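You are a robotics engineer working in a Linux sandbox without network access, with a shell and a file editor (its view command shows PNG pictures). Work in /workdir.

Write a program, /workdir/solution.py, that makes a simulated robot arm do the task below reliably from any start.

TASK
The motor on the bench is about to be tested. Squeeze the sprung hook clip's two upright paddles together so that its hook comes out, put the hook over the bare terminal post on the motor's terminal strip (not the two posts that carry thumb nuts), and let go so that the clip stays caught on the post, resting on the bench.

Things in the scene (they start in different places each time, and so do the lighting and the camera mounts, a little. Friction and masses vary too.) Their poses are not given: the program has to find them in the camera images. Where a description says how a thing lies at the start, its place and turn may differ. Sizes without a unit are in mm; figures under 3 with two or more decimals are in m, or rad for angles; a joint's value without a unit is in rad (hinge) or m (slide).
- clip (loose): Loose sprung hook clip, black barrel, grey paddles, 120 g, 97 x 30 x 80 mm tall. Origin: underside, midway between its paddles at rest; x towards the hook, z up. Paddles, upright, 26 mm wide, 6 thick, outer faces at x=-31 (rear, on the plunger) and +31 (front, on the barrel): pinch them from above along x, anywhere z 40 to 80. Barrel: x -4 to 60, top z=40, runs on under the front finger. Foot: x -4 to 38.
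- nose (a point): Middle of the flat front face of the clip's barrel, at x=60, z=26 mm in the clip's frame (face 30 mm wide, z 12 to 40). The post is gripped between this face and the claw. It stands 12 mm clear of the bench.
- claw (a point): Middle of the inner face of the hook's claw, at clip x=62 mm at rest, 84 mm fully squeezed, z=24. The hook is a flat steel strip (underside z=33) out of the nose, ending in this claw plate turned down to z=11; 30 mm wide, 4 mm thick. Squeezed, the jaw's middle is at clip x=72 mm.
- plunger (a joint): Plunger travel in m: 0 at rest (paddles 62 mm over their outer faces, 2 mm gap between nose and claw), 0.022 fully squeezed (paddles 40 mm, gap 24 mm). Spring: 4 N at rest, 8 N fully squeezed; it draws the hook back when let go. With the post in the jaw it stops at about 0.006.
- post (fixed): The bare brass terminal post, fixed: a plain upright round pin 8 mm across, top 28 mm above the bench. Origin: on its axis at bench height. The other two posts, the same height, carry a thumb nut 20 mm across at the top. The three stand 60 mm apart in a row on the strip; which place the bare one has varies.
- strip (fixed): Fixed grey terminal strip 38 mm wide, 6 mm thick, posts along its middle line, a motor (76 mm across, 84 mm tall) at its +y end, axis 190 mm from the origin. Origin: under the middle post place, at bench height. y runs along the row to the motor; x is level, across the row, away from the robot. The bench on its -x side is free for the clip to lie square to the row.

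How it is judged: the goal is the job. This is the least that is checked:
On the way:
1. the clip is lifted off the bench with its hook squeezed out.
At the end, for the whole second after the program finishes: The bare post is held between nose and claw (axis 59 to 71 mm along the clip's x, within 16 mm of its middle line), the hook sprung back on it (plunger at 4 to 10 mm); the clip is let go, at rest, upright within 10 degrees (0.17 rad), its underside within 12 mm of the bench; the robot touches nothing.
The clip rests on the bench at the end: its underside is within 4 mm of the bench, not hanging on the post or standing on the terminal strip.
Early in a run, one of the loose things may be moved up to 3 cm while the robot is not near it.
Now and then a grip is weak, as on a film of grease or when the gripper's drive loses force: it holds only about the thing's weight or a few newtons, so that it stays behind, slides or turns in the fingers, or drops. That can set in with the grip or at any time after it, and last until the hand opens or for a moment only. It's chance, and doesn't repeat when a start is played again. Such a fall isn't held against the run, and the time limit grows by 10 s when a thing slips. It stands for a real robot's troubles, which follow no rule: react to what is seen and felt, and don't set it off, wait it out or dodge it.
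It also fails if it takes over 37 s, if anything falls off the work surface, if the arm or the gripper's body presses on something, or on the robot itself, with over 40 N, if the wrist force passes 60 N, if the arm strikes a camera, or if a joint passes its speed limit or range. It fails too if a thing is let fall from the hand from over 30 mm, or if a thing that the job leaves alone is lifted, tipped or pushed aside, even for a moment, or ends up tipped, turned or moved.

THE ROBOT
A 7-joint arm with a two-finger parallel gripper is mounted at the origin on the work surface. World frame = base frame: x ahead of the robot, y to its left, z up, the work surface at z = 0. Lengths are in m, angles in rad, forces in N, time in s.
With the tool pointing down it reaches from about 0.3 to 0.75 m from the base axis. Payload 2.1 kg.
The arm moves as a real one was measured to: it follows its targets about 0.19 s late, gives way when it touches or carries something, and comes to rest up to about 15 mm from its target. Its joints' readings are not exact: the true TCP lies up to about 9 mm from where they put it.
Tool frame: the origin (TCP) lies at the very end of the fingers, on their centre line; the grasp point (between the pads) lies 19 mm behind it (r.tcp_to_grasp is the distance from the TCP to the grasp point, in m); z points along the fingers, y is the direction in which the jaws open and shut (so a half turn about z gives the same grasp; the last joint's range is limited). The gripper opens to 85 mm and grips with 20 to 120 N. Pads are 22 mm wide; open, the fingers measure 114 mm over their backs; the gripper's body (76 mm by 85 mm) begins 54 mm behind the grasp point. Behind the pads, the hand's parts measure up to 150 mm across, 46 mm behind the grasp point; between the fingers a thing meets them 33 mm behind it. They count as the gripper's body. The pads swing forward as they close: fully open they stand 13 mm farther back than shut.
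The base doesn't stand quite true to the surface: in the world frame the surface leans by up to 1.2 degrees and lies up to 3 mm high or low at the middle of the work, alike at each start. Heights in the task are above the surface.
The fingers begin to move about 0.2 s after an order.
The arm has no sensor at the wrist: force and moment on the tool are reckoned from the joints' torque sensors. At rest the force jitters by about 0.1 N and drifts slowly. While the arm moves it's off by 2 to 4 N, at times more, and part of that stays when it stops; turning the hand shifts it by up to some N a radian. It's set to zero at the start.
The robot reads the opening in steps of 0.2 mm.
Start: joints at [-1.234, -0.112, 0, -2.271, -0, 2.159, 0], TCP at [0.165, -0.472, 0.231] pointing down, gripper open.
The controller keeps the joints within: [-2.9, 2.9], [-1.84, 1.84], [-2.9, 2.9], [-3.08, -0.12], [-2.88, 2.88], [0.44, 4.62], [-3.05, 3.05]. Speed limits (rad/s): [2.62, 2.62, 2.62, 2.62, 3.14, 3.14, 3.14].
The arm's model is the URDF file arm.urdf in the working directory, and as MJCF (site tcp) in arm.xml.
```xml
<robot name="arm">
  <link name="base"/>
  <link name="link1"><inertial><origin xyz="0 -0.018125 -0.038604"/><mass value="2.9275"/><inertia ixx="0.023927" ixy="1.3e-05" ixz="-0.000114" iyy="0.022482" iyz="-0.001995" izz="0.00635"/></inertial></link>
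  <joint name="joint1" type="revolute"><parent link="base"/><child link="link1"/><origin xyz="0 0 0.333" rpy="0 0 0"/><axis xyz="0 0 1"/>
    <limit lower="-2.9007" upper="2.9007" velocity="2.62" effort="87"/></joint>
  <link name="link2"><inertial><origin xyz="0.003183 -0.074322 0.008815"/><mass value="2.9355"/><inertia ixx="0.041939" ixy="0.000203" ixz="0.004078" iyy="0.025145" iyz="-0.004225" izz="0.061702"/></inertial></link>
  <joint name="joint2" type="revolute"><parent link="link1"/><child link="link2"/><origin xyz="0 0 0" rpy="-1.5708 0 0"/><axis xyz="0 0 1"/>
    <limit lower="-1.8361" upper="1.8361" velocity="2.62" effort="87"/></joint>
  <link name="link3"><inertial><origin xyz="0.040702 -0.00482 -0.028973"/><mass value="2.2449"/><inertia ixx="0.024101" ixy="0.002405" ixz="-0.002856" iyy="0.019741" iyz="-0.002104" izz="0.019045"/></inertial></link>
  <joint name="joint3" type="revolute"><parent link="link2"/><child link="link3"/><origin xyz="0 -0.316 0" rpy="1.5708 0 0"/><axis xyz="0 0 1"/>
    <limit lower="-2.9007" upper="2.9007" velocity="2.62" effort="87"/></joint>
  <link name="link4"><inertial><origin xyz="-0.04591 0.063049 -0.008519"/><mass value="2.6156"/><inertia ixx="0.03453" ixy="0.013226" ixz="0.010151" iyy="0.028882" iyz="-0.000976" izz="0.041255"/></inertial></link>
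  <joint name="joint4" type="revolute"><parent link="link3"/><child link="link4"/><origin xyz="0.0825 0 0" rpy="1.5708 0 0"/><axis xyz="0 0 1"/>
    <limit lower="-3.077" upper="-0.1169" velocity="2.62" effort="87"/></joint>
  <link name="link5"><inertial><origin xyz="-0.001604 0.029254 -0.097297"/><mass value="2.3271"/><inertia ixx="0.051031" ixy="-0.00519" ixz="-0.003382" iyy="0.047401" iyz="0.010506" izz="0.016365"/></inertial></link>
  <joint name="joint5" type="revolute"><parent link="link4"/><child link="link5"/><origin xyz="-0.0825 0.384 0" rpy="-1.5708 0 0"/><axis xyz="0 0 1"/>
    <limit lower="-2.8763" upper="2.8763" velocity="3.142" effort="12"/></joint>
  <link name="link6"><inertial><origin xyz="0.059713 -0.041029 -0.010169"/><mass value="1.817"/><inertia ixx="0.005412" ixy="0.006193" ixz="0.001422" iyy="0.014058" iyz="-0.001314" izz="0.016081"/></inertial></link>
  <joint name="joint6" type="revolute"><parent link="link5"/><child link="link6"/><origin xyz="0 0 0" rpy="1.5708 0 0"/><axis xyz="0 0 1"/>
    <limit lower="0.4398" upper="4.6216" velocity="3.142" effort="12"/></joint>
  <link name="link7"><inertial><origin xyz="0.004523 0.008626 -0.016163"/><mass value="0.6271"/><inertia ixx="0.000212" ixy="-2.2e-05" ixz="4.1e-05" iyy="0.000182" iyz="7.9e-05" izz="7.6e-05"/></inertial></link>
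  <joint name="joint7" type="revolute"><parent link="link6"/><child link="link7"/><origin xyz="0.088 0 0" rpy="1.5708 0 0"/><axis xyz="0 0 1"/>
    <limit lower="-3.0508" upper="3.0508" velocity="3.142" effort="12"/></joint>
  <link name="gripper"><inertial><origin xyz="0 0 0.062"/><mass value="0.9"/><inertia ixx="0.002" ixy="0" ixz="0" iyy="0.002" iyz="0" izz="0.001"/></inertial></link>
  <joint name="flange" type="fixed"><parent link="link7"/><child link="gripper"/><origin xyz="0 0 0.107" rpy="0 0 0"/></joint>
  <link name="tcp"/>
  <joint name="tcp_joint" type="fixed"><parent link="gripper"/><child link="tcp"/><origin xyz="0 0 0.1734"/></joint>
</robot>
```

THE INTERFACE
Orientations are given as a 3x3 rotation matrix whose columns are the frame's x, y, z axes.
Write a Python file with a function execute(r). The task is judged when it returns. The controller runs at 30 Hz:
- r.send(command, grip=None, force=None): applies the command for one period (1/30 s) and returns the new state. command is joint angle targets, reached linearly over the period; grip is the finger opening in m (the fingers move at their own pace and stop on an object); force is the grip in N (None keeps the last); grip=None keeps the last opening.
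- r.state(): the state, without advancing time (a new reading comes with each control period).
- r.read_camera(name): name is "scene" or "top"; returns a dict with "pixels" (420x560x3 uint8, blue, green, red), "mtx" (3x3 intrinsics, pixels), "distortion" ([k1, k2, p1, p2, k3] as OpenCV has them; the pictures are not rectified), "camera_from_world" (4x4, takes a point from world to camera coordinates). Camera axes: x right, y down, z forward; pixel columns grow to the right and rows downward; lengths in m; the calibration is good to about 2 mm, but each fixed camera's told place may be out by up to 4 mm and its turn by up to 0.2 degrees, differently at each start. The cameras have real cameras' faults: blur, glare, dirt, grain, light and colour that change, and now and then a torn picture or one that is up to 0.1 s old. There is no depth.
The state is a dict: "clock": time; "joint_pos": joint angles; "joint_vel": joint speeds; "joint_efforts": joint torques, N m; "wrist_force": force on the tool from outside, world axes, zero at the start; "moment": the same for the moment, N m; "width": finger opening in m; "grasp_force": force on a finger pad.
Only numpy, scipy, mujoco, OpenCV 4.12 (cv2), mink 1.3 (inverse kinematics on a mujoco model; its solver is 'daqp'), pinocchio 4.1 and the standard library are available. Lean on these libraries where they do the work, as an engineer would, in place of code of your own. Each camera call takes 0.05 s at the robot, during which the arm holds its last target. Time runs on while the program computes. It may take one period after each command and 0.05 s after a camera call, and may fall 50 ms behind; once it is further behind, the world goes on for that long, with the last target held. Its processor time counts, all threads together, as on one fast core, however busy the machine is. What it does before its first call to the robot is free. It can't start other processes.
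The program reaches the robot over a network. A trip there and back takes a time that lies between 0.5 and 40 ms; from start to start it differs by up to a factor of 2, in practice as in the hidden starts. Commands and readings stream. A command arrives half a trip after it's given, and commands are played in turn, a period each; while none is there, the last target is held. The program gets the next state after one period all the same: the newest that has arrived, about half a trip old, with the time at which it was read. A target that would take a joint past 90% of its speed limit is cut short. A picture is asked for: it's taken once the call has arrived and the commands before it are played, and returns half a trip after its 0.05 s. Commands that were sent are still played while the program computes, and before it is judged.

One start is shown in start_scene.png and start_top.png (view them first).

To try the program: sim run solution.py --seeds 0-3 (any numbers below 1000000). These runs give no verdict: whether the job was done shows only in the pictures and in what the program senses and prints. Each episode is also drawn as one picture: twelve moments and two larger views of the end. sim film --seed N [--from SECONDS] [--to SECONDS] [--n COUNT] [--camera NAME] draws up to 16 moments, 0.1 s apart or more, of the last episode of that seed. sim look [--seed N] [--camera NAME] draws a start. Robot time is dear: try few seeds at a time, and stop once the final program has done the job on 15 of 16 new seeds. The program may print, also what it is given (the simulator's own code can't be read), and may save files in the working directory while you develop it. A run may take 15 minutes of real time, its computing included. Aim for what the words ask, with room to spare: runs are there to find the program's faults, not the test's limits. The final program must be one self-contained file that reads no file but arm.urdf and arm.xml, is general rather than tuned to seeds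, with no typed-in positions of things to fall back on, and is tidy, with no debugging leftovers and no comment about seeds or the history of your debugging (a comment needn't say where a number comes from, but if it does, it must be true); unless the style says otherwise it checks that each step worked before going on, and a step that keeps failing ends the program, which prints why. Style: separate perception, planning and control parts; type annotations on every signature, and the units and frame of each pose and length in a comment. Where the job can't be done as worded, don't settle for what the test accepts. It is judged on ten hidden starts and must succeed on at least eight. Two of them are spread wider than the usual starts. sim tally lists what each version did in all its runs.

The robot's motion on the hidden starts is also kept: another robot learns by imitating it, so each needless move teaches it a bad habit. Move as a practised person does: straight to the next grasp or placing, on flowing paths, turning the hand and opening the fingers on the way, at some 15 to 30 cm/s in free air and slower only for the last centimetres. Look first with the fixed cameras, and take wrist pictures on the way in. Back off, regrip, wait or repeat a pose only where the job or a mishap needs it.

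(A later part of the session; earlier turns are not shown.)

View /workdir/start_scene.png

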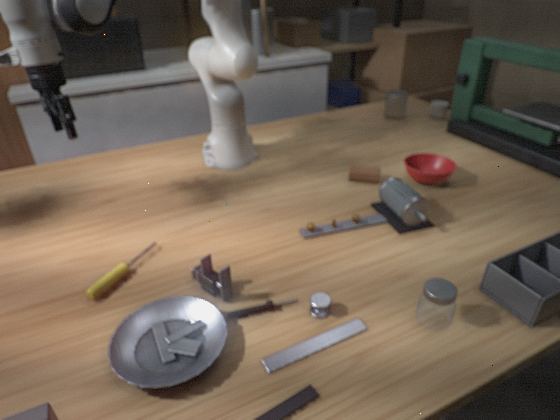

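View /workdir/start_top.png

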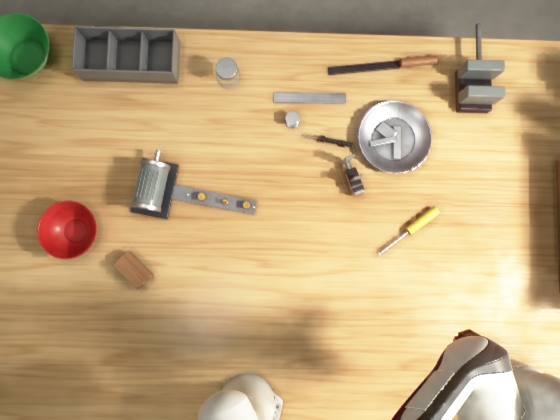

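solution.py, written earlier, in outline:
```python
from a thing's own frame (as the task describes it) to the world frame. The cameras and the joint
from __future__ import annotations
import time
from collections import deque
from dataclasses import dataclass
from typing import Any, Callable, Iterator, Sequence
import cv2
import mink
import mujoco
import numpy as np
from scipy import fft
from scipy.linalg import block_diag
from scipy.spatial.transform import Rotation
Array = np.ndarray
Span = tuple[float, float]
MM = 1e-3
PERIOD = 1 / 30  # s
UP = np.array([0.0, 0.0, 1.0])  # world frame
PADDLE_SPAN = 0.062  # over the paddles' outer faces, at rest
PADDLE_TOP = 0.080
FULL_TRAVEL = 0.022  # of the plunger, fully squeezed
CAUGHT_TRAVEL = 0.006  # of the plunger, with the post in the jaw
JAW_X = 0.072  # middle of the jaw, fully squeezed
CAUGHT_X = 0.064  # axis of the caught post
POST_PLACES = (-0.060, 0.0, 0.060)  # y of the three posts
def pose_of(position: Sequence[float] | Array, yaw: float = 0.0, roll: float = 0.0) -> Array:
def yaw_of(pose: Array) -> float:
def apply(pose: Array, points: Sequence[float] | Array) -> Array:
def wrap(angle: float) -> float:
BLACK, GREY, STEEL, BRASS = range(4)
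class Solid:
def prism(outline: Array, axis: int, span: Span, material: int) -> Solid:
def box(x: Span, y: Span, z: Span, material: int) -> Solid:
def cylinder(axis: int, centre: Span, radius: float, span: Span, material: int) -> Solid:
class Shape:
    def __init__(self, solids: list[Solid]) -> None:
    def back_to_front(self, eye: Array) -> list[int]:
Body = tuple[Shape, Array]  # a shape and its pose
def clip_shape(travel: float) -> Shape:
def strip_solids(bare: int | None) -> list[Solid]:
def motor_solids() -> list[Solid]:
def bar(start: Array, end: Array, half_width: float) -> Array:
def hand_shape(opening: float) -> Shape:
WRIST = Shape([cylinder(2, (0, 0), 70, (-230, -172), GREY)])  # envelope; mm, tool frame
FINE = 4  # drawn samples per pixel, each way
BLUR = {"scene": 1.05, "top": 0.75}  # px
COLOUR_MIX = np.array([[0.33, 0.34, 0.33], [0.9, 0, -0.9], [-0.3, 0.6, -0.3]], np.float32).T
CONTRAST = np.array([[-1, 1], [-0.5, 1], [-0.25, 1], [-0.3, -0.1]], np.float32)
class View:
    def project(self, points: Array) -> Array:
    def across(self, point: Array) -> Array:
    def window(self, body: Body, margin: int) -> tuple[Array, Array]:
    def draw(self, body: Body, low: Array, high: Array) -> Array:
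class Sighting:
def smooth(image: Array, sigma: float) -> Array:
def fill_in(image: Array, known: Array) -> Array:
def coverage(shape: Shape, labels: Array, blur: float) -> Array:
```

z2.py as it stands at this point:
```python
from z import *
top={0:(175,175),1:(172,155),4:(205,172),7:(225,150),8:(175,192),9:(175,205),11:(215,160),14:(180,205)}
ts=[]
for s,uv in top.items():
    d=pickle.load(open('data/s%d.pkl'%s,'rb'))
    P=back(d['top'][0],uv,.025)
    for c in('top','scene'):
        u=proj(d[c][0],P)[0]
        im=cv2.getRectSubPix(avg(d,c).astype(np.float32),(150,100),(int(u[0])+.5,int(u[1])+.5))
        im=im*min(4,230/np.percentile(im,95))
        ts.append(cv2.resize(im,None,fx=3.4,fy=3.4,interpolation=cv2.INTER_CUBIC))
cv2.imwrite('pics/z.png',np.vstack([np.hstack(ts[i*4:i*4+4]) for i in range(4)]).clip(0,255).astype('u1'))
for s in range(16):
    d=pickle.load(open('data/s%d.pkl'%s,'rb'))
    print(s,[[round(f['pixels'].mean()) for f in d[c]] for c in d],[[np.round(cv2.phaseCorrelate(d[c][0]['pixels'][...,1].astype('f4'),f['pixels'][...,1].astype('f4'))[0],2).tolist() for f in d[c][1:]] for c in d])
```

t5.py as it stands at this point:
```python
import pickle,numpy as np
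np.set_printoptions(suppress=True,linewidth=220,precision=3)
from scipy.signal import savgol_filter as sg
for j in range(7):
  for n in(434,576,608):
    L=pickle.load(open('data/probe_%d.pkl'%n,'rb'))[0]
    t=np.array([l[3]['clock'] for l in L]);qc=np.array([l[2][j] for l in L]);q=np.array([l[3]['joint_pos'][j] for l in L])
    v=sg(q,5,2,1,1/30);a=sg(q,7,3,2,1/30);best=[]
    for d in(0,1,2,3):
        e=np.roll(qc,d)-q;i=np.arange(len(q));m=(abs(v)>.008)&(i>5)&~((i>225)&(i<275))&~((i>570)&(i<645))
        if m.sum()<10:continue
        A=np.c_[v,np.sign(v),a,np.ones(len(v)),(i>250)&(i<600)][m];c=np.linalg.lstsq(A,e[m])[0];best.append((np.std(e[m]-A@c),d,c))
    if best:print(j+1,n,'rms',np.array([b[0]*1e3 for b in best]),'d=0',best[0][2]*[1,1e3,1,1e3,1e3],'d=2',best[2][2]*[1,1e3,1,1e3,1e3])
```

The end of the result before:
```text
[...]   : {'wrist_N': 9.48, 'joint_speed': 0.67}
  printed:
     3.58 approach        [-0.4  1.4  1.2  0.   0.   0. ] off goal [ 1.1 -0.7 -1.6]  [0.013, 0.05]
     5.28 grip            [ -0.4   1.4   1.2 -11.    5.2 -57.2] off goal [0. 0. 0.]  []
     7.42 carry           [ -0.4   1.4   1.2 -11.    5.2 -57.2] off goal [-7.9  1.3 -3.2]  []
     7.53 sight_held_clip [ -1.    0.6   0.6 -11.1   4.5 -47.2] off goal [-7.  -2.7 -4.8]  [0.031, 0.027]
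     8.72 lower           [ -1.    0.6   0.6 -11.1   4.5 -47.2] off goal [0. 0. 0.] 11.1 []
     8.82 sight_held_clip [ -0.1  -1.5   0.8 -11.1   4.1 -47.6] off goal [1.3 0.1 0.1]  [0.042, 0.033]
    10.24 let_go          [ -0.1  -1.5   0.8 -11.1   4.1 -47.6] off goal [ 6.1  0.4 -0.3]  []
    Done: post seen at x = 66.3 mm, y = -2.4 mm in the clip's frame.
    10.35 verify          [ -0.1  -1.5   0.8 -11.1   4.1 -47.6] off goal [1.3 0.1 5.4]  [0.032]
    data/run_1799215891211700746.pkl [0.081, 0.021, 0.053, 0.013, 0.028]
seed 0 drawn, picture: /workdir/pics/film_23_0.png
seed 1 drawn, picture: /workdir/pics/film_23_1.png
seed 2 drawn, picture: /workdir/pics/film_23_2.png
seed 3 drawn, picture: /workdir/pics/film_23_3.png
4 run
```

```bash
cd /workdir; cat > an.py <<'E'
from solution import *
import pickle,sys
np.set_printoptions(suppress=True,linewidth=220,precision=1)
cfg=mink.Configuration(mujoco.MjModel.from_xml_path('arm.xml'))
def fk(q): cfg.update(q);return cfg.get_transform_frame_to_world('tcp','site').as_matrix()
def load(s): return pickle.load(open('data/%s.pkl'%(s if not str(s)[0].isdigit() else 'r%s'%s),'rb'))
def trace(s,t0=0,t1=99,k=3):
    for ph,q,g,st,x in load(s)['L'][::k]:
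        if t0<st['clock']<t1:
            T=fk(st['joint_pos']);print('%.2f %-8s'%(st['clock'],ph[:8]),'ref',x[:3]*1e3,'act',T[:3,3]*1e3,'tilt',T[:2,2]*57.3,(q-st['joint_pos'])[[0,1,3,5,6]]*1e3,'F',st['wrist_force'],'%.1f %.0f'%(st['width']*1e3,st['grasp_force']))
def sheet(seeds,k=3):
    rows=[]
    for s in seeds:
        d=load(s);ts=[];last=None
        for ph,n,f,st in d['F'][4:]:
            if n!='scene' or (last and ph==last[0] and st['clock']-last[1]<.2):continue
            last=(ph,st['clock']);v=make_view(n,[f]);P=fk(st['joint_pos'])[:3,3];P[2]=.05;u=v.project(P)+[5,3]
            im=cv2.getRectSubPix(np.sqrt(v.image*255),(90,90),(int(u[0])+.5,int(u[1])+.5))
            im=cv2.resize(im*200/np.percentile(im,90),None,fx=k,fy=k,interpolation=cv2.INTER_CUBIC).clip(0,255).astype('u1')
            cv2.putText(im,'%s %s %.1f'%(s,ph[:8],st['clock']),(3,14),0,.5,(255,255,255));ts.append(im)
        rows.append(ts)
    m=max(map(len,rows));cv2.imwrite('pics/z.png',np.vstack([np.hstack(r+[r[0]*0]*(m-len(r))) for r in rows]))
E
python3 -c "
from an import *
trace(0,2.5);print();trace(3,4.2,6.4,2);sheet([0,1,2,3],4)"
```

View /workdir/pics/z.png

View /workdir/pics/film_23_1.png

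```text
2.56 approach ref [ 429.8 -150.3  111.3] act [ 418.4 -167.1  128.6] tilt [ 0.5 -0.2] [ 48.   87.8  36.   50.9 -68.7] F [-7.8 -4.7  0.3] 85.0 0
2.66 approach ref [ 432.5 -147.   106.8] act [ 425.7 -154.3  115.6] tilt [ 0.1 -0.1] [ 22.9  57.   35.   32.7 -54.6] F [-8.2 -4.7 -0.5] 85.0 0
2.76 approach ref [ 433.1 -146.2  104.1] act [ 430.8 -147.5  106.4] tilt [-0.1  0. ] [  5.2  24.3  25.   16.3 -40.2] F [-8.6 -4.8 -1.2] 85.0 0
2.86 approach ref [ 433.2 -146.2  102.9] act [ 434.2 -146.   102.6] tilt [-0.1  0. ] [ -0.6   2.5   6.1  11.1 -27.2] F [-9.3 -5.4 -0.3] 85.0 0
2.96 approach ref [ 433.2 -146.2  102.5] act [ 434.7 -146.2  102. ] tilt [-0.2  0.1] [  0.6  -3.4  -2.7  15.6 -17.4] F [-9.4 -5.3  0.1] 85.0 0
3.21 grip     ref [ 433.2 -146.2  102.5] act [ 434.7 -146.2  102. ] tilt [-0.2  0.1] [  0.3  -2.8  -5.7  20.2 -13.9] F [-8.8 -5.4 -0.2] 85.0 0
3.31 grip     ref [ 433.3 -146.3  101.4] act [ 434.7 -146.2  102. ] tilt [-0.2  0.1] [ -0.1  -1.1  -8.2  22.5 -12.2] F [-8.8 -5.3 -0.1] 85.0 0
3.41 grip     ref [ 433.7 -146.4   96.3] act [ 434.6 -146.1  101.9] tilt [-0.2  0.1] [ -0.6  11.3 -22.   32.9 -11.2] F [-8.8 -5.5  0.2] 85.0 0
3.51 grip     ref [ 434.1 -146.5   88.1] act [ 432.1 -145.3   99.8] tilt [-0.4  0.1] [ -1.1  31.7 -23.2  54.9 -10.3] F [-7.9 -4.7  1.1] 85.0 0
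3.61 grip     ref [ 434.5 -146.7   79.4] act [ 427.4 -143.7   93.3] tilt [-0.8  0.3] [ -1.7  52.6  -3.6  72.  -10.2] F [-8.7 -5.1 -0.5] 85.0 0
3.71 grip     ref [ 434.7 -146.7   70.7] act [ 426.  -143.2   85. ] tilt [-0.7  0.2] [ -2.3  67.   16.7  69.9 -10. ] F [-9.1 -4.9 -0. ] 85.0 0
3.81 grip     ref [ 434.7 -146.8   62.1] act [ 427.9 -143.8   76.7] tilt [-0.4  0.1] [-2.8 70.6 24.5 59.9 -9.7] F [-8.8 -5.6  0.1] 85.0 0
3.91 grip     ref [ 434.7 -146.8   54.6] act [ 429.4 -144.3   67.8] tilt [-0.2  0.1] [-3.4 65.7 29.  49.2 -9.6] F [-8.8 -5.1  0.3] 85.0 0
4.01 grip     ref [ 434.7 -146.8   51. ] act [ 430.6 -144.7   59.4] tilt [-0.2  0.1] [-4.  48.4 29.2 38.7 -9.1] F [-9.7 -4.1  0.6] 85.0 0
4.11 grip     ref [ 434.7 -146.8   50.5] act [ 432.8 -145.4   53.1] tilt [-0.1  0.1] [-4.4 27.2 23.6 24.2 -8.6] F [-9.4 -4.   0.3] 85.0 0
4.21 grip     ref [ 434.7 -146.8   50.5] act [ 435.2 -146.4   49.9] tilt [0.1 0. ] [-4.4 13.9 17.6 14.3 -8.5] F [-9.1 -3.6 -0.1] 85.0 0
4.31 grip     ref [ 434.7 -146.8   50.5] act [ 436.6 -147.1   49.3] tilt [ 0.2 -0. ] [-4.4  9.2 13.5 12.4 -8.6] F [-8.8 -4.  -0.7] 85.0 0
4.41 grip     ref [ 434.7 -146.8   50.5] act [ 437.5 -147.5   49.8] tilt [ 0.2 -0. ] [-4.4  8.9 11.7 12.4 -8.6] F [-9.6 -4.  -1.2] 72.8 0
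4.51 grip     ref [ 434.7 -146.8   50.5] act [ 438.8 -148.2   50.6] tilt [ 0.4 -0.1] [-4.4  9.2 10.1 10.8 -8.5] F [-10.8  -6.3   7.6] 58.7 6
4.61 grip     ref [ 434.7 -146.8   50.5] act [ 442.4 -150.8   53.3] tilt [ 0.9 -0.3] [-4.1 10.2  3.7 10.1 -8.6] F [-9.9 -5.7  3.9] 43.4 9
4.71 carry    ref [ 443.3 -151.5   54.5] act [ 444.2 -152.    55. ] tilt [ 1.1 -0.4] [ -3.4   9.4  15.1 -28.4  -8.6] F [-10.2  -4.   -2.3] 37.7 51
4.81 carry    ref [ 443.3 -151.5   60.7] act [ 443.8 -151.9   54.6] tilt [ 1.  -0.3] [ -3.3 -13.4  24.  -54.6  -8.6] F [-9.4 -5.1  0.5] 37.7 52
4.91 carry    ref [ 443.3 -151.5   70.6] act [ 443.1 -151.6   54.9] tilt [ 0.6 -0.2] [ -3.1 -37.2  35.1 -74.1  -8.7] F [-9.7 -4.5 -3.3] 37.7 51
5.01 carry    ref [ 443.3 -151.5   80.6] act [ 445.4 -152.4   58.1] tilt [ 0.5 -0.2] [ -3.  -67.5  24.6 -90.8  -8.7] F [-10.3  -4.7  -4.6] 37.7 51
5.11 carry    ref [ 443.5 -150.8   90. ] act [ 449.1 -153.7   66.1] tilt [ 0.5 -0.2] [   2.8  -96.     2.4 -101.5   -7.7] F [-9.9 -5.4 -4.1] 37.7 51
5.21 carry    ref [ 444.6 -147.    93.8] act [ 450.3 -154.1   77.8] tilt [ 0.3 -0.1] [ 10.2 -90.2 -20.  -84.9  -2.4] F [-9.3 -6.3 -2.6] 37.7 51
5.31 carry    ref [ 447.1 -138.    93.8] act [ 448.  -152.6   89.7] tilt [-0.  0.] [ 26.7 -60.4 -42.3 -33.    4.9] F [-7.3 -6.  -2.9] 37.7 51
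5.41 carry    ref [ 451.3 -123.    93.7] act [ 444.5 -147.9   96.1] tilt [-0.2  0.1] [ 52.5 -26.1 -40.7  12.7   7. ] F [-8.1 -6.5 -1.3] 37.7 51
5.51 carry    ref [ 457.1 -102.1   93.4] act [ 440.6 -137.7   94.9] tilt [-0.6  0.2] [81.9 15.4  4.4 20.6 10.2] F [-9.1 -8.  -1.8] 37.7 51
5.61 carry    ref [464.2 -76.7  93.2] act [ 441.1 -121.6   91.5] tilt [-1.   0.3] [106.   34.1  43.    2.2  14.4] F [-10.5  -7.2  -1.8] 37.7 51
5.71 carry    ref [471.9 -49.   92.9] act [ 448.3 -100.3   90.2] tilt [-1.1  0.2] [118.8  37.   57.5  -0.1  18.6] F [-8.7 -9.  -2.4] 37.7 51
5.81 carry    ref [479.7 -21.1  92.6] act [459.5 -74.3  90.7] tilt [-0.8  0.1] [118.8  38.3  61.1  -0.5  16. ] F [-9.8 -6.5 -2.7] 37.7 51
5.91 carry    ref [487.5   6.8  92.3] act [471.8 -45.6  92.6] tilt [-0.3  0. ] [111.3  42.7  61.9  -4.2  -4. ] F [-8.8 -8.8 -1.4] 37.7 51
6.01 carry    ref [495.3  34.8  92. ] act [482.2 -16.3  94. ] tilt [0.1 0. ] [102.3  52.2  69.3 -12.  -24.5] F [-8.6 -6.8 -2.4] 37.7 51
6.11 carry    ref [503.1  62.7  91.7] act [490.   12.3  94.1] tilt [0.4 0. ] [ 95.5  64.7  86.5 -24.7 -31.1] F [-9.2 -7.4 -2.6] 37.7 51
6.21 carry    ref [510.9  90.6  91.4] act [497.2  39.6  93.2] tilt [0.6 0.1] [ 92.   76.3 109.6 -43.2 -38.9] F [ -8.4 -10.1  -2. ] 37.7 51
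6.31 carry    ref [518.7 118.6  91.1] act [505.1  66.4  92.1] tilt [0.8 0.1] [ 91.3  84.8 131.6 -65.2 -42.2] F [-9.6 -8.8 -1.9] 37.7 51
6.41 carry    ref [526.5 146.5  90.8] act [513.   93.3  91.6] tilt [0.7 0.2] [ 90.8  90.5 145.6 -74.  -43.2] F [ -8.9 -10.7  -1.8] 37.7 51
6.51 carry    ref [534.  173.7  90.6] act [521.2 121.2  92. ] tilt [0.5 0.2] [ 87.2  94.3 149.8 -71.9 -45.2] F [ -9.7 -10.7  -1.8] 37.7 51
6.61 carry    ref [540.8 197.7  90.3] act [529.4 150.   92.6] tilt [0.5 0.2] [ 76.8  93.8 143.8 -69.1 -48. ] F [ -8.6 -10.5  -2. ] 37.7 51
6.71 carry    ref [546.  216.7  90.1] act [535.9 177.8  92.3] tilt [0.4 0.2] [ 59.9  86.9 130.1 -67.  -49.9] F [-6.9 -9.2 -1.8] 37.7 51
6.81 carry    ref [549.6 229.5  90. ] act [539.9 202.   90.2] tilt [0.1 0.1] [ 39.4  71.8 110.4 -62.9 -49. ] F [ -9.  -10.1  -2.1] 37.7 51
6.91 carry    ref [551.6 236.5  89.3] act [542.5 220.2  87. ] tilt [-0.3 -0. ] [ 19.7  50.8  86.3 -55.8 -44. ] F [-8.4 -9.4 -0.4] 37.7 51
7.01 carry    ref [552.3 239.   87.8] act [544.7 231.5  84.1] tilt [-0.5 -0.2] [  5.5  28.7  61.  -30.  -35.6] F [ -8.6 -10.7  -2.3] 37.7 51
7.11 carry    ref [552.3 239.2  86.3] act [548.2 237.   82.7] tilt [-0.5 -0.1] [ -0.2  10.9  39.1   2.4 -25.9] F [ -9.3 -10.1  -2.1] 37.7 51
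7.21 carry    ref [552.3 239.2  85.1] act [552.7 239.1  84.2] tilt [-0.1  0. ] [  1.1   2.9  18.1   6.9 -17.4] F [ -8.4 -10.   -2.7] 37.7 51
7.31 carry    ref [552.3 239.2  84.9] act [555.4 240.3  86.4] tilt [0.2 0.1] [  1.8   1.6   4.6   9.2 -13.4] F [ -7.6 -10.7  -2.8] 37.7 51
7.51 start    ref [552.5 238.8  84.4] act [555.4 240.3  86. ] tilt [0.1 0.1] [ -1.8   2.   -3.7  12.9 -12.7] F [ -7.5 -10.5  -2.8] 37.7 51
7.61 start    ref [553.2 236.8  82.3] act [554.8 240.   84.9] tilt [0.  0.1] [-10.7   2.2 -18.8  17.1 -14.8] F [ -6.6 -10.   -2.1] 37.7 51
7.71 start    ref [554.2 234.4  79.7] act [552.2 237.8  81.6] tilt [-0.4 -0.1] [-14.1   1.7 -20.5  23.8 -17.6] F [-5.8 -8.5 -1.7] 37.7 51
7.81 lower    ref [555.1 232.   77.1] act [548.4 232.9  76.2] tilt [-1.  -0.4] [-12.5   2.2  -5.9  32.6 -22.8] F [-6.2 -8.9 -2.1] 37.7 51
7.91 lower    ref [555.8 230.1  74.6] act [548.4 229.1  72.7] tilt [-1.  -0.4] [ -8.7   2.5   6.8  31.8 -26.1] F [-6.6 -9.1 -1.5] 37.7 51
8.01 lower    ref [556.  229.6  72.7] act [551.5 227.7  72.1] tilt [-0.5 -0.2] [ -3.8   3.5  10.4  22.3 -21.9] F [-7.7 -9.8 -1.6] 37.7 51
8.11 lower    ref [556.  229.6  69.8] act [553.7 227.5  72.7] tilt [-0.2 -0. ] [ -1.7  11.8  12.5  16.8 -18.8] F [-7.2 -9.5 -1.7] 37.7 51
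8.21 lower    ref [556.  229.6  65.7] act [553.9 227.5  72.4] tilt [-0.2 -0. ] [ -1.6  22.8  14.6  23.4 -18.1] F [-7.6 -9.7 -1. ] 37.7 51
8.31 lower    ref [556.  229.6  61.2] act [553.6 227.4  70.3] tilt [-0.2 -0.1] [ -0.9  31.2  16.8  32.5 -17.4] F [ -7.7 -10.    0.1] 37.7 51
8.41 lower    ref [556.  229.6  56.7] act [553.8 227.5  65.9] tilt [-0.2 -0.1] [ -0.3  33.6  18.9  34.1 -16.8] F [ -7.9 -10.3   0.4] 37.7 51
8.51 lower    ref [556.  229.6  52.2] act [554.2 227.6  60.1] tilt [-0.2 -0. ] [  0.4  30.8  21.1  28.8 -16.3] F [-6.9 -9.7 -0.1] 37.7 51
8.61 lower    ref [556.  229.6  47.7] act [554.2 227.7  54. ] tilt [-0.2 -0. ] [  1.1  26.2  24.6  22.6 -15.8] F [ -7.4 -10.6  -0.9] 37.7 51
8.71 lower    ref [556.  229.6  43.2] act [554.9 227.9  50.3] tilt [-0.1 -0. ] [  1.8  25.2  28.7  20.5 -15.2] F [ -7.6 -10.5   0.3] 37.7 51
8.81 lower    ref [556.  229.6  38.8] act [557.  228.8  50.5] tilt [0.2 0.1] [  2.4  36.5  28.8  29.3 -14.8] F [ -8.  -10.7  -1.1] 37.7 51
8.91 lower    ref [556.  229.6  35.1] act [558.8 229.5  50.1] tilt [0.3 0.2] [  3.1  46.3  29.1  38.2 -14.3] F [-11.1 -11.3   9.7] 37.7 54
9.01 lower    ref [556.  229.6  32.7] act [560.2 230.2  50. ] tilt [0.5 0.2] [  3.6  57.5  27.6  48.8 -13.8] F [-11.3 -11.7   8.4] 37.7 53
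9.16 let_go   ref [560.2 230.2  50. ] act [561.6 231.1  50. ] tilt [0.7 0.3] [  3.1  55.3  25.2  45.4 -13.8] F [-12.1 -12.3  11.2] 37.7 54
9.26 let_go   ref [560.2 230.2  50. ] act [561.8 231.2  50. ] tilt [0.7 0.3] [  3.   55.   24.9  44.9 -13.8] F [-12.4 -12.4  11.5] 37.7 54
9.36 let_go   ref [560.2 230.2  50. ] act [562.2 231.6  48.1] tilt [0.8 0.4] [  3.   50.9  24.8  39.1 -13.8] F [-12.8  -8.1   7.7] 42.0 4
9.46 let_go   ref [560.2 230.2  50. ] act [559.2 233.9  43.3] tilt [0.5 0.3] [ -0.1  42.8  24.7  37.3 -13.8] F [-12.3 -10.8   7.1] 49.0 4
9.56 let_go   ref [560.2 230.2  50. ] act [556.8 235.5  39.3] tilt [0.2 0.2] [ -3.8  35.9  24.7  36.3 -13.8] F [-11.9  -9.8   4. ] 55.9 2
9.66 let_go   ref [560.2 230.2  50. ] act [558.  236.   35.5] tilt [0.4 0.3] [ -4.4  27.5  24.2  23.7 -13.8] F [ -8.2 -12.    0.6] 64.4 0
9.76 let_go   ref [558.6 235.8  34.9] act [559.4 235.4  31.7] tilt [0.6 0.3] [ -3.3  10.6  30.2 -16.6 -13.8] F [ -7.9 -12.   -0. ] 78.1 0
9.86 let_go   ref [558.6 235.8  43.2] act [560.3 235.1  30. ] tilt [0.5 0.3] [ -1.2 -25.6  14.6 -46.1 -13.6] F [ -8.1 -11.8  -0.2] 85.0 0
9.96 let_go   ref [558.6 235.8  59.3] act [562.1 235.8  32.3] tilt [0.7 0.3] [ -0.3 -59.6  11.4 -78.  -13.4] F [ -8.4 -12.9  -0.8] 85.0 0
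10.06 let_go   ref [558.6 235.8  76. ] act [563.5 236.4  39.6] tilt [0.6 0.3] [   0.5  -87.    19.3 -100.7  -13.3] F [ -8.2 -11.   -2.9] 85.0 0
10.16 let_go   ref [558.6 235.8  92.8] act [566.8 237.8  55.6] tilt [0.8 0.4] [   1.2 -105.2   13.4 -112.8  -13.1] F [ -7.3 -10.2  -3.1] 85.0 0
10.26 let_go   ref [558.6 235.8 107.3] act [571.3 239.6  79.9] tilt [1.2 0.6] [   2.1  -97.6   -9.6 -106.5  -12.9] F [ -7.3 -11.2  -2.6] 85.0 0
10.36 let_go   ref [558.6 235.8 112.3] act [570.6 239.3 104.8] tilt [1.2 0.5] [  2.8 -54.2 -28.4 -65.7 -12.8] F [ -7.5 -11.3   0.2] 85.0 0

4.22 grip     ref [ 615.4 -202.5   77.3] act [ 608.1 -202.6   97.6] tilt [ 0.3 -0.1] [-0.7 84.7 61.2 16.2 -6. ] F [-3.3 -0.5  0.5] 85.0 0
4.28 grip     ref [ 615.4 -202.5   71.6] act [ 610.9 -203.6   92.3] tilt [ 0.2 -0. ] [ 0.2 80.  36.9 27.3 -5.5] F [-2.7 -0.8  1.3] 85.0 0
4.35 grip     ref [ 615.4 -202.5   65.9] act [ 610.9 -203.6   83.6] tilt [-0.3  0.2] [ 1.  69.7 20.9 41.1 -4.9] F [-3.1 -2.1  0.9] 85.0 0
4.42 grip     ref [ 615.4 -202.5   60.3] act [ 609.  -203.    72.2] tilt [-0.9  0.3] [ 1.8 54.4 17.1 49.5 -4.3] F [-3.8 -1.2  0.4] 85.0 0
4.48 grip     ref [ 615.4 -202.5   54.8] act [ 607.7 -202.5   60.7] tilt [-1.2  0.5] [ 2.7 36.  17.6 48.  -3.6] F [-3.  -1.   0.5] 85.0 0
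4.55 grip     ref [ 615.4 -202.5   50.5] act [ 608.  -202.6   51.3] tilt [-1.2  0.4] [ 3.6 16.6 18.6 36.3 -2.9] F [-3.1 -1.4 -0.8] 85.0 0
4.62 grip     ref [ 615.4 -202.5   48.1] act [ 609.3 -203.    45.3] tilt [-0.9  0.3] [ 4.4  1.  20.2 19.9 -2.2] F [-2.8 -0.8 -0.9] 85.0 0
4.68 grip     ref [ 615.4 -202.5   47.4] act [ 611.2 -203.6   43.3] tilt [-0.5  0.2] [ 5.1 -6.3 20.9  6.7 -1.5] F [-3.9 -0.4 -1.7] 85.0 0
4.75 grip     ref [ 615.4 -202.5   47.3] act [ 613.4 -204.1   44.5] tilt [-0.2  0.1] [ 5.4 -5.1 18.6  2.3 -0.9] F [-4.1 -0.2 -1.8] 85.0 0
4.82 grip     ref [ 615.4 -202.5   47.3] act [ 616.3 -204.6   46.9] tilt [0.1 0. ] [ 4.7 -5.1 12.8  2.3 -0.8] F [-4.2  0.7 -1.1] 85.0 0
4.88 grip     ref [ 615.4 -202.5   47.3] act [ 618.8 -204.9   48.9] tilt [ 0.4 -0.1] [ 4.  -5.1  8.   2.3 -0.9] F [-4.   0.2 -1.2] 85.0 0
4.95 grip     ref [ 615.4 -202.5   47.3] act [ 620.2 -205.    50. ] tilt [ 0.5 -0.1] [ 3.4 -5.1  5.3  2.3 -0.8] F [-4.4 -0.2 -1.8] 85.0 0
5.02 grip     ref [ 615.4 -202.5   47.3] act [ 620.8 -204.9   50.4] tilt [ 0.6 -0.1] [ 2.9 -5.1  4.3  2.3 -0.8] F [-4.4 -0.3 -2.3] 77.2 0
5.08 grip     ref [ 615.4 -202.5   47.3] act [ 620.8 -204.8   50.4] tilt [ 0.6 -0.1] [ 2.8 -5.1  4.3  2.3 -0.8] F [-4.3 -0.4 -2.5] 68.1 0
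5.15 grip     ref [ 615.4 -202.5   47.3] act [ 621.1 -204.9   50.8] tilt [ 0.6 -0.2] [ 2.8 -4.8  3.9  2.1 -0.8] F [-7.9  2.6  9.2] 58.7 8
5.22 grip     ref [ 615.4 -202.5   47.3] act [ 622.1 -204.7   52.8] tilt [ 0.8 -0.2] [ 2.1 -1.7  3.9  2.1 -0.8] F [-5.2  1.3  0.8] 48.5 8
5.28 grip     ref [ 615.4 -202.5   47.3] act [ 622.9 -204.5   54.4] tilt [ 0.9 -0.3] [ 1.5  0.8  3.8  2.1 -0.8] F [-9.5  4.8 26.1] 38.3 41
5.35 carry    ref [ 622.9 -204.5   55. ] act [ 623.9 -204.7   56.4] tilt [ 1.1 -0.3] [  1.1   5.9  23.3 -36.9  -0.9] F [-2.9 -0.  -3.1] 37.4 52
5.42 carry    ref [ 622.9 -204.5   58.4] act [ 623.6 -204.6   55.8] tilt [ 1.  -0.3] [  1.   -5.   29.8 -56.8  -0.9] F [-2.7 -0.5 -3.7] 37.4 52
5.48 carry    ref [ 622.9 -204.5   64.4] act [ 622.3 -204.2   55.2] tilt [ 0.8 -0.2] [  0.9 -14.8  40.6 -65.3  -0.9] F [-2.4 -0.8 -2.6] 37.4 52
5.55 carry    ref [ 622.9 -204.5   71.1] act [ 622.1 -204.1   56.3] tilt [ 0.5 -0.1] [  0.8 -23.7  46.3 -68.9  -0.9] F [-2.3 -0.4 -4.4] 37.4 52
5.62 carry    ref [ 622.9 -204.5   77.8] act [ 624.1 -204.8   59.6] tilt [ 0.6 -0.1] [  0.8 -35.   37.2 -71.5  -0.9] F [-2.2 -0.4 -5.3] 37.4 52
5.68 carry    ref [ 622.9 -204.5   84.4] act [ 627.3 -205.8   65.3] tilt [ 0.7 -0.2] [  1.4 -48.5  20.1 -75.3   5.3] F [-2.3 -1.  -4.2] 37.4 52
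5.75 carry    ref [ 622.6 -203.5   90.5] act [ 629.8 -206.6   72.4] tilt [ 0.8 -0.2] [  6.2 -59.7  -6.8 -75.5  23.1] F [-1.  -1.2 -3.4] 37.4 52
5.82 carry    ref [ 621.8 -200.6   93.8] act [ 630.2 -206.7   80. ] tilt [ 0.8 -0.2] [  9.6 -62.8 -40.8 -66.3  52.3] F [ 0.1 -1.7 -3. ] 37.4 52
5.88 carry    ref [ 620.3 -195.    94.3] act [ 627.6 -205.5   86.6] tilt [ 0.3 -0.1] [ 15.2 -60.5 -73.6 -23.2  97.1] F [-1.  -1.6 -3.9] 37.4 52
5.95 carry    ref [ 617.9 -186.5   94.2] act [ 623.2 -202.9   90.3] tilt [-0.3  0.1] [ 23.6 -61.7 -92.4  26.6 150.5] F [-0.4 -2.5 -2.9] 37.4 52
6.02 carry    ref [ 614.8 -175.2   94. ] act [ 618.4 -198.9   90.6] tilt [-0.7  0.3] [  34.6  -66.6 -101.    49.8  208.9] F [-1.  -1.7 -2. ] 37.4 52
6.08 carry    ref [ 611.  -161.7   93.8] act [ 613.9 -193.1   89. ] tilt [-0.9  0.3] [  47.1  -74.7 -107.    59.4  268. ] F [-1.4 -1.6 -2.7] 37.4 52
6.15 carry    ref [ 606.9 -146.9   93.5] act [ 611.3 -185.2   87.2] tilt [-0.9  0.3] [  58.9  -85.3 -113.1   58.8  320.4] F [-2.  -2.4 -1.7] 37.4 52
6.22 carry    ref [ 602.8 -131.8   93.3] act [ 609.8 -174.7   86. ] tilt [-0.7  0.3] [  67.5  -96.7 -119.6   54.3  359.4] F [-2.8 -3.5 -2.7] 37.4 52
6.28 carry    ref [ 598.6 -116.8   93.1] act [ 608.6 -161.4   86. ] tilt [-0.6  0.2] [  71.4 -106.4 -127.2   50.4  387.1] F [-1.1 -3.6 -2.3] 37.4 52
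6.35 carry    ref [ 594.4 -101.7   92.8] act [ 607.  -145.6   87.1] tilt [-0.4  0.1] [  70.5 -111.7 -133.9   49.8  405.8] F [-2.  -1.6 -3.9] 37.4 52
```

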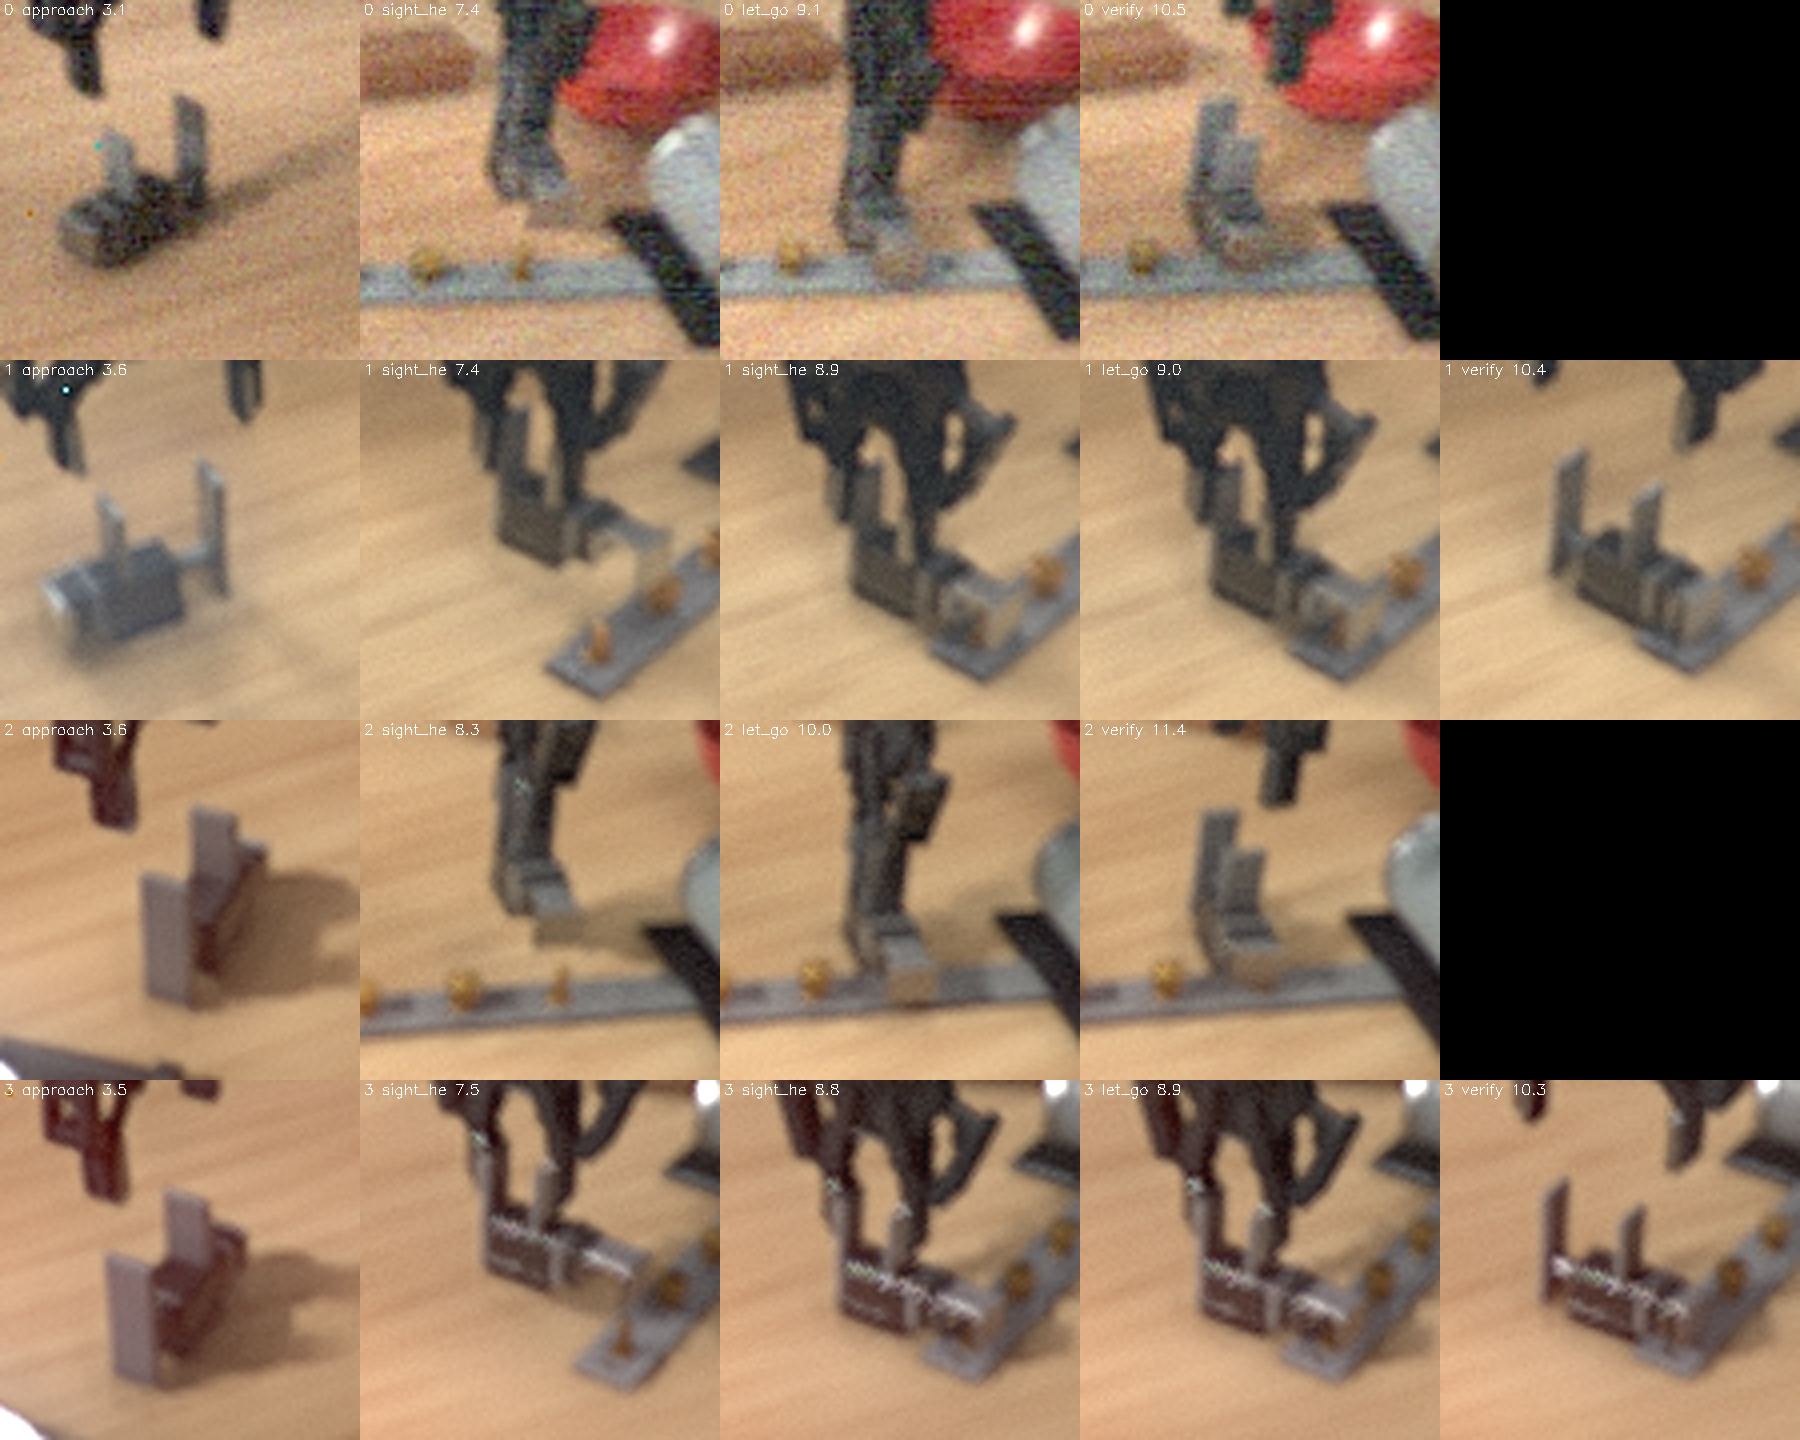

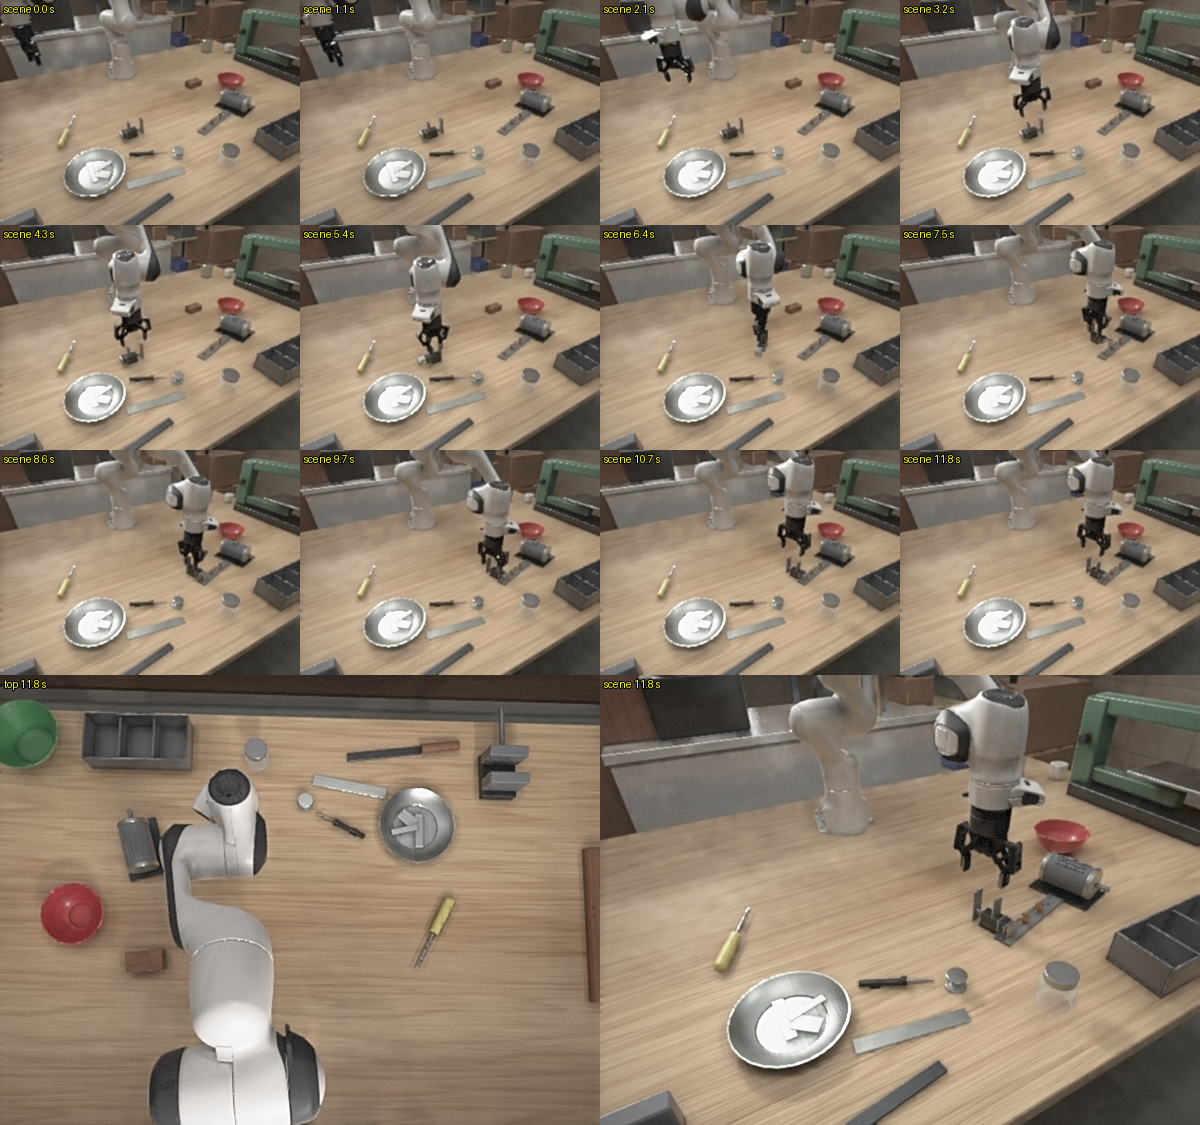

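```bash
cd /workdir; cat > plant.py <<'E'
import numpy as np,mujoco,pickle
DT=1/240
P0=np.r_[500,15,37,2, 40,30,50,25,35,25,10, 4,6,5,5,3,2,1, .8,1.2,.8,1.,.6,.5,.35, .07,.03]
class Plant:
    """my own approximate arm: impedance control + dry friction + delay"""
    def __init__(s,p,q0,bias=np.zeros(7)):
        s.m=mujoco.MjModel.from_xml_path('/workdir/arm.xml');m=s.m;m.opt.timestep=DT;m.opt.gravity[:]=0;m.opt.integrator=3
        m.dof_frictionloss[:]=p[18:25];m.dof_damping[:]=p[11:18];m.dof_solimp[:,:2]=.99,.999;m.dof_solref[:,0]=.01
        s.d=mujoco.MjData(m);s.d.qpos[:]=q0;s.p=p;s.J=np.zeros((6,7));s.f=q0.copy();s.K=np.repeat(p[:2],3);s.D=np.repeat(p[2:4],3);s.bias=bias;mujoco.mj_forward(m,s.d)
    def step(s,qc,F):
        d=s.d;J=s.J;mujoco.mj_jacSite(s.m,d,J[:3],J[3:],0);s.f+=(qc-s.f)*(1-np.exp(-DT/s.p[26]));e=s.f-d.qpos
        w=s.K*(J@e)-s.D*(J@d.qvel);w[2]+=F
        d.qfrc_applied[:]=J.T@w+s.p[4:11]*e+s.bias;mujoco.mj_step(s.m,d)
def segs():
    S=[]
    for s in range(4):
        L=pickle.load(open('data/r%d.pkl'%s,'rb'))['L'];S.append([(l[1],l[3]) for l in L])
    for n in(576,434):S.append([(l[2],l[3]) for l in pickle.load(open('data/probe_%d.pkl'%n,'rb'))[0]][:565])
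    out=[]
    for k,L in enumerate(S):
        t=np.array([l[1]['clock'] for l in L]);qc=np.array([l[0] for l in L]);q=np.array([l[1]['joint_pos'] for l in L]);w=np.array([l[1]['width'] for l in L])
        a=np.argmax(w<.07);b=np.argmax(w<.039)+4;c=len(w) if k>3 else b+np.argmax(w[b:]>.04)-28
        out+=[(t,qc,q,0,a,0),(t,qc,q,b,c,-1.2)]
    return out
def simseg(x,sg):
    p=P0*np.exp(x[:27]);t,qc,q,a,b,F=sg;pl=Plant(p,q[a],x[27:]);ts=np.arange(t[a],t[b-1]+DT,DT)
    tt=np.c_[np.maximum(t-1/30,np.r_[0,t[:-1]]+1e-5),t].ravel();qq=np.stack([np.vstack([qc[:1],qc[:-1]]),qc],1).reshape(-1,7)
    U=np.array([np.interp(ts-p[25],tt,c) for c in qq.T]).T;Q=[]
    for u in U:Q.append(pl.d.qpos.copy());pl.step(u,F)
    return np.array([np.interp(t[a:b],ts,c) for c in np.array(Q).T]).T-q[a:b]
def res(x): return np.r_[np.vstack([simseg(x,s) for s in SG]).ravel()*1e3,x*6]
if __name__=='__main__':
    from scipy.optimize import least_squares
    from multiprocessing import Pool
    SG=segs();np.set_printoptions(suppress=True,precision=3,linewidth=200)
    with Pool(4) as pool:
        def jac(x):
            R=pool.map(res,[x]+[x+.01*e for e in np.eye(len(x))]);return (np.array(R[1:])-R[0]).T/.01
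        print(res(np.zeros(34)).std())
        o=least_squares(res,np.zeros(34),jac,max_nfev=25,loss='soft_l1',f_scale=3)
    p=P0*np.exp(o.x[:27]);print(p[:4],p[4:11],p[11:18],p[18:25],p[25:],o.x[27:],sep='\n')
    for s in SG:print(np.sqrt((simseg(o.x,s)**2).mean(0))*1e3)
    np.save('data/plant.npy',np.r_[p,o.x[27:]])
E
time OMP_NUM_THREADS=1 python3 plant.py
```

```text
7.293184621453836
[326.927  21.852  23.283   2.524]
[58.28  50.503 34.778 45.173 36.998 45.751 16.476]
[5.894 8.976 3.779 7.422 3.019 3.239 1.644]
[0.816 1.275 0.799 0.99  0.844 1.282 0.515]
[0.037 0.052]
[ 0.027  1.345 -0.078 -1.253  0.203 -0.222  0.107]
[0.877 4.251 0.471 3.054 0.26  1.287 0.314]
[0.735 1.623 0.912 2.459 0.193 1.133 0.767]
[0.896 2.794 0.372 3.202 0.258 0.523 0.388]
[1.214 1.145 0.916 2.982 0.092 1.365 0.65 ]
[0.991 2.532 0.807 3.469 0.346 1.177 0.795]
[0.927 2.637 0.824 3.379 0.374 3.676 0.51 ]
[0.947 2.475 0.621 3.307 0.305 1.069 0.694]
[1.592 1.694 0.886 3.985 0.257 2.107 0.599]
[0.753 0.904 0.488 1.494 0.208 0.878 0.836]
[0.932 2.11  0.361 3.143 0.068 0.917 0.692]
[0.703 2.671 0.791 2.081 0.217 1.005 0.516]
[1.507 0.887 0.592 4.707 0.137 1.739 1.055]

real	0m50.750s
user	2m52.248s
sys	0m0.599s
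```

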